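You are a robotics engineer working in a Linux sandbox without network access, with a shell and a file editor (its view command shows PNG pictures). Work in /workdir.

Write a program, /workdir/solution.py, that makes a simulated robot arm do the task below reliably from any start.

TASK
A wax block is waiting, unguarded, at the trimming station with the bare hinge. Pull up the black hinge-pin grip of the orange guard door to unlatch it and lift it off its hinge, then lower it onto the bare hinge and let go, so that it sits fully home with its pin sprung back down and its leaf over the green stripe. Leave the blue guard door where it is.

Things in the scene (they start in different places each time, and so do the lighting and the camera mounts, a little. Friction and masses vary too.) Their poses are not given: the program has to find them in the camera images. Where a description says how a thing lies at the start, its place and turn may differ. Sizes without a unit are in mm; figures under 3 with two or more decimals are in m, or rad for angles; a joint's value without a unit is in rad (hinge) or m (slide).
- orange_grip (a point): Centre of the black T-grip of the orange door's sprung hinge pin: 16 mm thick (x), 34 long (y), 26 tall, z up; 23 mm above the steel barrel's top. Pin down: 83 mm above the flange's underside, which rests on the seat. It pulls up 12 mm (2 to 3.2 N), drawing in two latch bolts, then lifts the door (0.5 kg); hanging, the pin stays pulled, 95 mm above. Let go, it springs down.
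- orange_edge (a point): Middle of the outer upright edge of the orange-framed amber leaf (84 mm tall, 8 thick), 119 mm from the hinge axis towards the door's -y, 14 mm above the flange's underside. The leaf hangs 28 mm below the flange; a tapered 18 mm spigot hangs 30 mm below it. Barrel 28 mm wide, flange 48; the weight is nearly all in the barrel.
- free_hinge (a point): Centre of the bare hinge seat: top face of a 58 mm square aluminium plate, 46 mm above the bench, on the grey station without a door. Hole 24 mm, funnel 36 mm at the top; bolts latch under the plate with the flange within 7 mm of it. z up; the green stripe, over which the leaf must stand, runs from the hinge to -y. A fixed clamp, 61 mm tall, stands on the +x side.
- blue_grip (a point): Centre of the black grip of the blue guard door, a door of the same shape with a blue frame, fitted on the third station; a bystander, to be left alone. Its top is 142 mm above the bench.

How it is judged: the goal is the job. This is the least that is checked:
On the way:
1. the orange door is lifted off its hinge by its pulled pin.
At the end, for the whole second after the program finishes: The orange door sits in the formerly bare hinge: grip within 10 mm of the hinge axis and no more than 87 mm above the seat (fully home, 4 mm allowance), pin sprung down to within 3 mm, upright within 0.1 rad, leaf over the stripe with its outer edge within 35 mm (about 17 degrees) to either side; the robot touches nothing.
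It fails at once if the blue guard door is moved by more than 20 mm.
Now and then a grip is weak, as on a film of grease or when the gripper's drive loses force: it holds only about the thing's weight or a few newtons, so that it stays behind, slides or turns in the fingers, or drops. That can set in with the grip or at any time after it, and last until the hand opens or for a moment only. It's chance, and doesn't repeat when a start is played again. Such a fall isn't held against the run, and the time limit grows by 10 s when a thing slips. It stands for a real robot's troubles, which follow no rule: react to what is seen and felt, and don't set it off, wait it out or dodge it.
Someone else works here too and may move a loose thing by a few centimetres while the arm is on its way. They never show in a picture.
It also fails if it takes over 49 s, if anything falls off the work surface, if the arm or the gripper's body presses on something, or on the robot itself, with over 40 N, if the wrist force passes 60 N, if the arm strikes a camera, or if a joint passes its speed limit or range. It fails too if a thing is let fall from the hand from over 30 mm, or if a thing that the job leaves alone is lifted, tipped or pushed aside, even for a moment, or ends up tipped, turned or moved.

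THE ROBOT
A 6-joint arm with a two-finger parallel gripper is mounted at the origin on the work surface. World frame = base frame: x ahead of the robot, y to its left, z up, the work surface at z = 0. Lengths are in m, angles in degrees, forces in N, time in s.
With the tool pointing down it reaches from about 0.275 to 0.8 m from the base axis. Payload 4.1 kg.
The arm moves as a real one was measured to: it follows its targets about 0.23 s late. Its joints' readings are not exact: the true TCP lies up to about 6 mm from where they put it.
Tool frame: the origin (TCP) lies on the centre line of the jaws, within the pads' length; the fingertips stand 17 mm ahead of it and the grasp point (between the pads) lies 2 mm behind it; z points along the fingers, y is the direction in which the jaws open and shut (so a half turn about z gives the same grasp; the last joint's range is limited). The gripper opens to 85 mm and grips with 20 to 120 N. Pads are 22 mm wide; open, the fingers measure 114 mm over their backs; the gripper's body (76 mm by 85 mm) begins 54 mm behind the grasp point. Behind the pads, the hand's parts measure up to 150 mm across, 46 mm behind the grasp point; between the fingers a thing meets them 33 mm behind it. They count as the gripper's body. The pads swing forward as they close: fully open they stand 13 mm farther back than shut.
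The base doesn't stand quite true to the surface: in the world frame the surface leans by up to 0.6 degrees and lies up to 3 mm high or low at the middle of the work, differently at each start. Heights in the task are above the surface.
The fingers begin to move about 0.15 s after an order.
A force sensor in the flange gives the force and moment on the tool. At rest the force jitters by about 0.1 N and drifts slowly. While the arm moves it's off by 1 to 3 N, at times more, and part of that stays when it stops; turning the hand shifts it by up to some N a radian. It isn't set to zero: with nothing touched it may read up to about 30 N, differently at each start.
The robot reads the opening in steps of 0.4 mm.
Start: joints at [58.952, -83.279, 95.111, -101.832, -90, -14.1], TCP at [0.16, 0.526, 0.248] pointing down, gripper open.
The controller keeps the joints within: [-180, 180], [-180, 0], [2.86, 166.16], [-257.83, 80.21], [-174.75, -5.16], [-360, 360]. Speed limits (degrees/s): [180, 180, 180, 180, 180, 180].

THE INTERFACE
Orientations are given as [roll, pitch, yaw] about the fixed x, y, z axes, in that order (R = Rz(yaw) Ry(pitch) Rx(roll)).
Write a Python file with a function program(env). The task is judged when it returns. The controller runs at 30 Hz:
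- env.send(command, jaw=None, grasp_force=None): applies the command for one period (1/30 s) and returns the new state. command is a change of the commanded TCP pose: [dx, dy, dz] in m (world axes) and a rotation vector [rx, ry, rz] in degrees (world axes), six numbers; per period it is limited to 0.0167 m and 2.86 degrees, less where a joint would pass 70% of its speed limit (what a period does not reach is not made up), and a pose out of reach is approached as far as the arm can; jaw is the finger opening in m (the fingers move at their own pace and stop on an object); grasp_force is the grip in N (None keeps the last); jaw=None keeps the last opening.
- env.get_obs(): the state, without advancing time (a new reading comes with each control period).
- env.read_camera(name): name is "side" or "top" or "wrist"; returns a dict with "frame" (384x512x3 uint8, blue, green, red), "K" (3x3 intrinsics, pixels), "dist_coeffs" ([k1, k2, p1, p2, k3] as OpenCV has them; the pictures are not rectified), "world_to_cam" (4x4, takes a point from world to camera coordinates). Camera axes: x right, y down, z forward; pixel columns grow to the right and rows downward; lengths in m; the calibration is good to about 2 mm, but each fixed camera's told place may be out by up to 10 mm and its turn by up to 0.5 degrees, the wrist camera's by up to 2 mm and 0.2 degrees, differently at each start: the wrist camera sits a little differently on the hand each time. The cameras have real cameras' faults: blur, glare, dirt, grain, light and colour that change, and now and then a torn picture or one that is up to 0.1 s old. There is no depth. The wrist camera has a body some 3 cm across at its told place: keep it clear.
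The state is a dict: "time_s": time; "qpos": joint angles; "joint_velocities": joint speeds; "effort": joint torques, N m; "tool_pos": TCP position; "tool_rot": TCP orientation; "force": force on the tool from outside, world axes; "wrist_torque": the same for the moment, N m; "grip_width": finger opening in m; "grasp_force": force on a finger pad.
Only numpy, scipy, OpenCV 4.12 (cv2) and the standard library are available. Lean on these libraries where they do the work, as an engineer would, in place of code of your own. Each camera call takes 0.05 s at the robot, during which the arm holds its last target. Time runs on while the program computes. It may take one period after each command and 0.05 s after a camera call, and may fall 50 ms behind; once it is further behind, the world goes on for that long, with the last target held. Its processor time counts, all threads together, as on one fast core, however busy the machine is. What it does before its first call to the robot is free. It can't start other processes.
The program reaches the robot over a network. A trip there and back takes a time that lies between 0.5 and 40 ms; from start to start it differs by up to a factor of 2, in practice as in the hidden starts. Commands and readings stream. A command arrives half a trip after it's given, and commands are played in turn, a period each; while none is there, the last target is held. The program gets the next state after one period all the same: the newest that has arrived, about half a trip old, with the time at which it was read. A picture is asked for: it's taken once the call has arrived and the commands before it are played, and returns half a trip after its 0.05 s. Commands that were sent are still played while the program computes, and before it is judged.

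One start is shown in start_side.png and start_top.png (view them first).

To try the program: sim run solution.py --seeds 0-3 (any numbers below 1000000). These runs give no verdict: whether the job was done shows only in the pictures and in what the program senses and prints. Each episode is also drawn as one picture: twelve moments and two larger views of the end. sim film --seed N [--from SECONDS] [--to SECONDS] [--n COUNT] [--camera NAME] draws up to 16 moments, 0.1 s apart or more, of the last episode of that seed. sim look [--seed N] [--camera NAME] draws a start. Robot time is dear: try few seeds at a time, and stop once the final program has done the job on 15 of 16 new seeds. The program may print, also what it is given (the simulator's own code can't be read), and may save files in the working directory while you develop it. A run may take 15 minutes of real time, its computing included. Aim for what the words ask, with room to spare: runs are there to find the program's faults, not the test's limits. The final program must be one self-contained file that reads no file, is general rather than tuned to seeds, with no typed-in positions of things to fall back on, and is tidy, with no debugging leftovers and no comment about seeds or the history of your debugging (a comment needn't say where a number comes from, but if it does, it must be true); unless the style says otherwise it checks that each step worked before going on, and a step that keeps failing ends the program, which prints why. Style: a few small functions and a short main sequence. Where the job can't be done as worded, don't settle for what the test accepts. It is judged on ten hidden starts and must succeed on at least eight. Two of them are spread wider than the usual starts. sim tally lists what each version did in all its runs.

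View /workdir/start_side.png

View /workdir/start_top.png

```bash
cd /workdir; ls -la; sim --help; sim run --help; sim look --help; sim film --help; nproc; python3 -V
```

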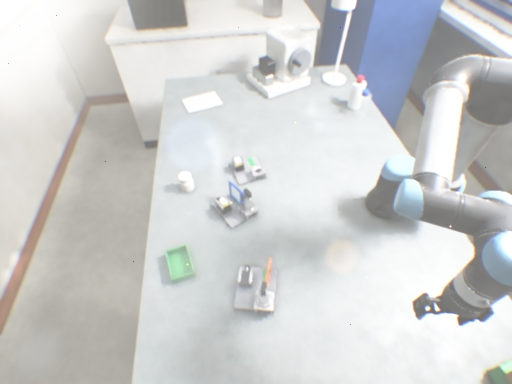

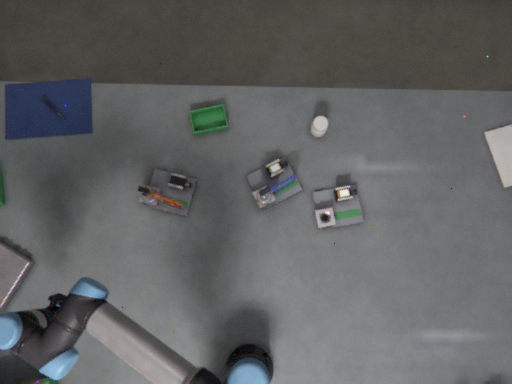

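```text
total 432
drwxr-xr-x  3 agent agent   4096 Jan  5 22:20 .
drwxr-xr-x 23 root  root    4096 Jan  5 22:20 ..
drwxr-xr-x  2 agent agent   4096 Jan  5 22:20 pics
-rw-r--r--  1 agent agent 169520 Jan  1  1970 start_side.png
-rw-r--r--  1 agent agent 257109 Jan  1  1970 start_top.png
usage: sim [-h] {run,look,film,tally} ...

positional arguments:
  {run,look,film,tally}

options:
  -h, --help            show this help message and exit
usage: sim run [-h] [--seeds SEEDS] [--film] program

positional arguments:
  program

options:
  -h, --help     show this help message and exit
  --seeds SEEDS
  --film
usage: sim look [-h] [--seed SEED] [--camera CAMERA]

options:
  -h, --help       show this help message and exit
  --seed SEED
  --camera CAMERA
usage: sim film [-h] [--seed SEED] [--from START] [--to STOP] [--n N]
                [--camera CAMERA]

options:
  -h, --help       show this help message and exit
  --seed SEED
  --from START
  --to STOP
  --n N
  --camera CAMERA
4
Python 3.13.15
```

```bash
cd /workdir; ls pics; for s in 0 1 2 3; do sim look --seed $s --camera top; done; sim look --seed 0 --camera wrist; sim look --seed 1; sim tally; python3 -c "import cv2,scipy;print(cv2.__version__,scipy.__version__)"; python3 -c "import matplotlib"
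```

```text
picture: /workdir/pics/look_1.png
picture: /workdir/pics/look_2.png
picture: /workdir/pics/look_3.png
picture: /workdir/pics/look_4.png
picture: /workdir/pics/look_5.png
picture: /workdir/pics/look_6.png
no runs yet
4.12.0 1.16.1
Traceback (most recent call last):
  File "<string>", line 1, in <module>
    import matplotlib
ModuleNotFoundError: No module named 'matplotlib'
```

```bash
cd /workdir; python3 -c "
import cv2,numpy as np
im=[cv2.imread(f'pics/look_{i}.png') for i in range(1,7)]
print([i.shape for i in im])
cv2.imwrite('m.png',np.vstack([np.hstack(im[:3]),np.hstack(im[3:])]))"
```

View /workdir/m.png

```text
[(384, 512, 3), (384, 512, 3), (384, 512, 3), (384, 512, 3), (384, 512, 3), (384, 512, 3)]
```

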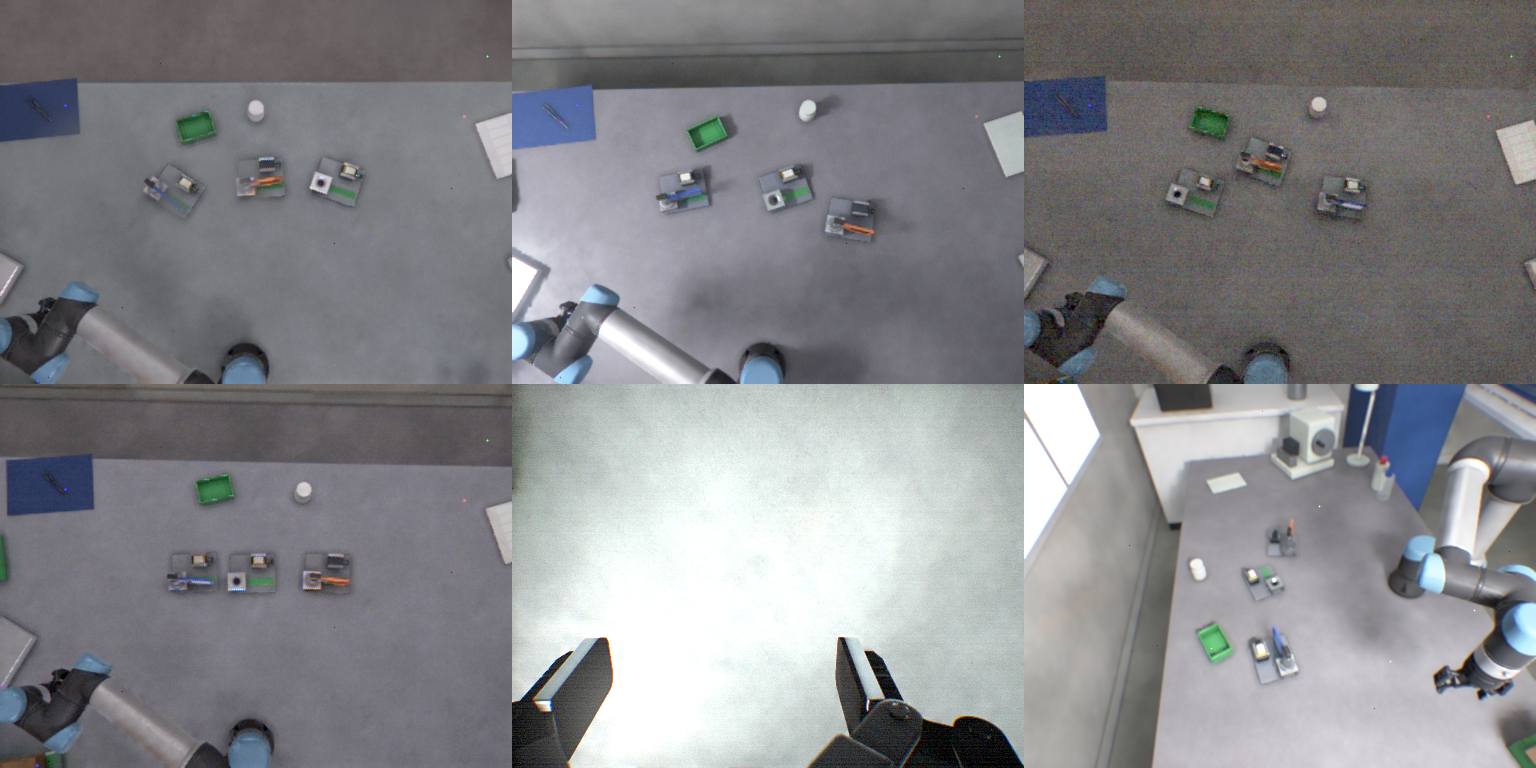

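```bash
cd /workdir; mkdir -p data; cat > ex1.py <<'E'
import numpy as np, cv2, pickle, time
from scipy.spatial.transform import Rotation as Rot
def program(env):
    np.set_printoptions(precision=4,suppress=True)
    o=env.get_obs(); print(o)
    T=np.eye(4);T[:3,:3]=Rot.from_euler('xyz',o['tool_rot'],degrees=True).as_matrix();T[:3,3]=o['tool_pos']
    for n in ['top','side','wrist']:
        c=env.read_camera(n); print(n,c.keys(),c['K'],c['dist_coeffs'],np.linalg.inv(c['world_to_cam']),sep='\n')
    print(np.linalg.inv(T)@np.linalg.inv(c['world_to_cam']))
    print(env.get_obs()['time_s'])
    pickle.dump(c,open('data/t.pkl','wb'))
E
sim run ex1.py --seeds 0; ls data pics
```

```text
seed 0: ran (1.47 s)
  peaks (forces smoothed over 0.04 s; joint_speed as a share of its limit): {'wrist_N': 0.02, 'joint_speed': 0.0}
  printed:
    {'time_s': 0.0, 'qpos': array([  58.9505,  -83.2801,   95.1128, -101.8316,  -90.0002,  -14.103 ]), 'joint_velocities': array([ 0.0312, -0.0465, -0.0458, -0.0597, -0.0356, -0.0011]), 'effort': array([ -0.0042, -28.316 , -22.6   ,  -2.506 ,  -0.0027,   0.0055]), 'tool_pos': array([0.1603, 0.5261, 0.2483]), 'tool_rot': array([-179.9999,    0.0012,   73.0535]), 'force': array([ 3.248 ,  5.9309, -9.9144]), 'wrist_torque': array([ 0.1523, -0.1943, -0.0654]), 'grasp_force': 0.0, 'grip_width': 0.08532000000000001}
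    top
    dict_keys(['frame', 'K', 'dist_coeffs', 'world_to_cam'])
    [[487.44   0.   253.5 ]
     [  0.   487.44 199.82]
     [  0.     0.     1.  ]]
    [0.0073 0.     0.     0.     0.    ]
    [[-0.0102 -0.9891  0.1466  0.3026]
     [-0.9999  0.0108  0.0034 -0.0339]
     [-0.0049 -0.1465 -0.9892  1.6147]
     [ 0.      0.      0.      1.    ]]
    side
    dict_keys(['frame', 'K', 'dist_coeffs', 'world_to_cam'])
    [[313.136   0.    255.148]
     [  0.    312.776 190.724]
     [  0.      0.      1.   ]]
    [-0.0547  0.0615  0.0004  0.0008 -0.0205]
    [[-0.9954  0.0571 -0.0767  0.609 ]
     [ 0.0938  0.7409 -0.665   0.7317]
     [ 0.0188 -0.6691 -0.7429  0.9682]
     [ 0.      0.      0.      1.    ]]
    wrist
    dict_keys(['frame', 'K', 'dist_coeffs', 'world_to_cam'])
    [[391.672   0.    253.028]
     [  0.    391.672 173.652]
     [  0.      0.      1.   ]]
    [0. 0. 0. 0. 0.]
    [[ 0.9564 -0.2768 -0.0935  0.2003]
     [-0.2922 -0.9064 -0.3051  0.6005]
     [-0.0003  0.3191 -0.9477  0.3741]
     [ 0.      0.      0.      1.    ]]
    [[-0.0008 -0.9477 -0.3191  0.0828]
     [ 1.     -0.0006 -0.0005  0.0166]
     [ 0.0003 -0.3191  0.9477 -0.1258]
     [ 0.      0.      0.      1.    ]]
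    0.1667
1 run
data:
t.pkl

pics:
look_1.png
look_2.png
look_3.png
look_4.png
look_5.png
look_6.png
```

```bash
cd /workdir; cat > ex2.py <<'E'
import numpy as np, cv2, pickle, time
from scipy.spatial.transform import Rotation as Rot
def program(env):
    np.set_printoptions(precision=4,suppress=True)
    o=env.get_obs()
    cmd=np.r_[o['tool_pos'],o['tool_rot'][2]]
    rec=[]
    def snap(n):
        c=env.read_camera(n); c['name']=n; c['obs']=env.get_obs(); rec.append(c); return c
    def go(p):
        d=np.array(p)-cmd
        n=int(max(np.linalg.norm(d[:3])/0.008,abs(d[3])/1.4,12))
        s=np.linspace(0,1,n+1); s=s*s*(3-2*s)
        for k in np.diff(s): env.send(np.r_[d[:3]*k,0,0,d[3]*k])
        cmd[:]=p
        for i in range(18):
            o=env.send(np.zeros(6))
            if i%4==1: print(i,(o['tool_pos']-cmd[:3])*1000,end=' ')
        print(o['tool_rot'],o['force'],o['time_s'])
    c=snap('top');snap('side')
    def bp(u,v,z):
        T=np.linalg.inv(c['world_to_cam']); d=T[:3,:3]@np.linalg.inv(c['K'])@[u,v,1]
        return T[:3,3]+d*(z-T[2,3])/d[2]
    for uv in [(245,185),(321,183)]:
        p=bp(*uv,0.046)
        for q in [(0,-.03,.30,90),(0,0,.19,90),(0,0,.19,45),(0,0,.19,0),(0,-.08,.19,90)]:
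            go([p[0]+q[0],p[1]+q[1],q[2],q[3]]); snap('wrist')
        snap('side')
    pickle.dump(rec,open('data/e2.pkl','wb'))
E
sim run ex2.py --seeds 0; python3 -c "
import cv2,numpy as np,pickle
r=pickle.load(open('data/e2.pkl','rb'))
im=[c['frame'] for c in r[2:]]
cv2.imwrite('m.png',np.vstack([np.hstack(im[i:i+3]) for i in range(0,12,3)]))"
```

View /workdir/m.png

```text
seed 0: ran (21.43 s)
  peaks (forces smoothed over 0.04 s; joint_speed as a share of its limit): {'wrist_N': 1.48, 'joint_speed': 0.37}
  printed:
    1 [-6.1864  8.5044 -0.7589] 5 [-2.2269  3.0593 -0.3002] 9 [-0.7245  1.0101 -0.1005] 13 [-0.2421  0.3329 -0.0327] 17 [-0.0812  0.1215 -0.0049] [-179.9997   -0.0006   89.9926] [ -0.9061   6.64   -10.0941] 3.6083
    1 [ 1.252  -9.6031 33.7624] 5 [ 0.5484 -3.5828 12.3661] 9 [ 0.191  -1.1846  4.1567] 13 [ 0.063  -0.3749  1.3757] 17 [ 0.003  -0.1315  0.426 ] [-179.992    -0.001    89.9981] [-0.2524  5.9993 -9.5495] 4.7333
    1 [-0.0098  0.0143 -0.0167] 5 [0.0006 0.0023 0.0207] 9 [-0.0152  0.0163  0.0026] 13 [-0.01    0.0112  0.0082] 17 [0.0058 0.0246 0.0219] [179.9987  -0.0022  45.0551] [ 8.0786  3.8417 -9.7005] 6.4667
    1 [-0.0033  0.0306 -0.003 ] 5 [-0.0125  0.0086  0.0106] 9 [-0.0039  0.0213  0.0014] 13 [-0.0035  0.0244  0.0082] 17 [-0.0082  0.0178 -0.0018] [-179.9994    0.0004    0.0571] [12.4383 -3.575  -9.524 ] 8.1917
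    1 [0.0043 2.1415 0.0083] 5 [0.0104 0.7563 0.0171] 9 [0.0071 0.2761 0.0074] 13 [-0.0113  0.0813 -0.0081] 17 [-0.0065  0.0466  0.0068] [179.9997   0.0018  89.9665] [-0.0476  6.5833 -9.6886] 10.9833
    1 [  0.7875  22.6962 -12.625 ] 5 [ 0.3718  8.1114 -4.5612] 9 [ 0.1321  2.6984 -1.5771] 13 [ 0.0347  0.8684 -0.4932] 17 [ 0.0239  0.2945 -0.1712] [179.9983   0.0015  89.9968] [ 0.0236  6.6079 -9.836 ] 12.6417
    1 [  1.0907 -10.0012  33.7571] 5 [ 0.4961 -3.7365 12.3016] 9 [ 0.1725 -1.2737  4.1631] 13 [ 0.0616 -0.4156  1.3857] 17 [ 0.0195 -0.1293  0.469 ] [-179.9972   -0.0017   90.0002] [ 0.0163  5.9725 -9.6262] 13.7667
    1 [-0.016  0.024 -0.017] 5 [-0.0071  0.0253  0.0124] 9 [-0.0039  0.0209  0.0001] 13 [-0.0036  0.0061  0.0175] 17 [-0.0083  0.0277 -0.0068] [-179.9975    0.0006   45.0572] [ 7.8176  3.471  -9.7471] 15.4917
    1 [-0.0106 -0.0019  0.0088] 5 [-0.009   0.0191  0.0019] 9 [0.0035 0.0194 0.022 ] 13 [-0.0057  0.0001  0.0145] 17 [0.0021 0.0204 0.025 ] [179.9985  -0.0017   0.0564] [12.2633 -4.0487 -9.5946] 17.225
    1 [-0.0134  2.1505 -0.0125] 5 [-0.0058  0.7704  0.0015] 9 [-0.0149  0.2659 -0.0089] 13 [-0.0135  0.1054 -0.0007] 17 [-0.0018  0.039   0.0171] [179.999    0.0002  89.9658] [-0.2011  6.7004 -9.7174] 20.0167
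seed 0 drawn, picture: /workdir/pics/film_2_0.png
1 run
```

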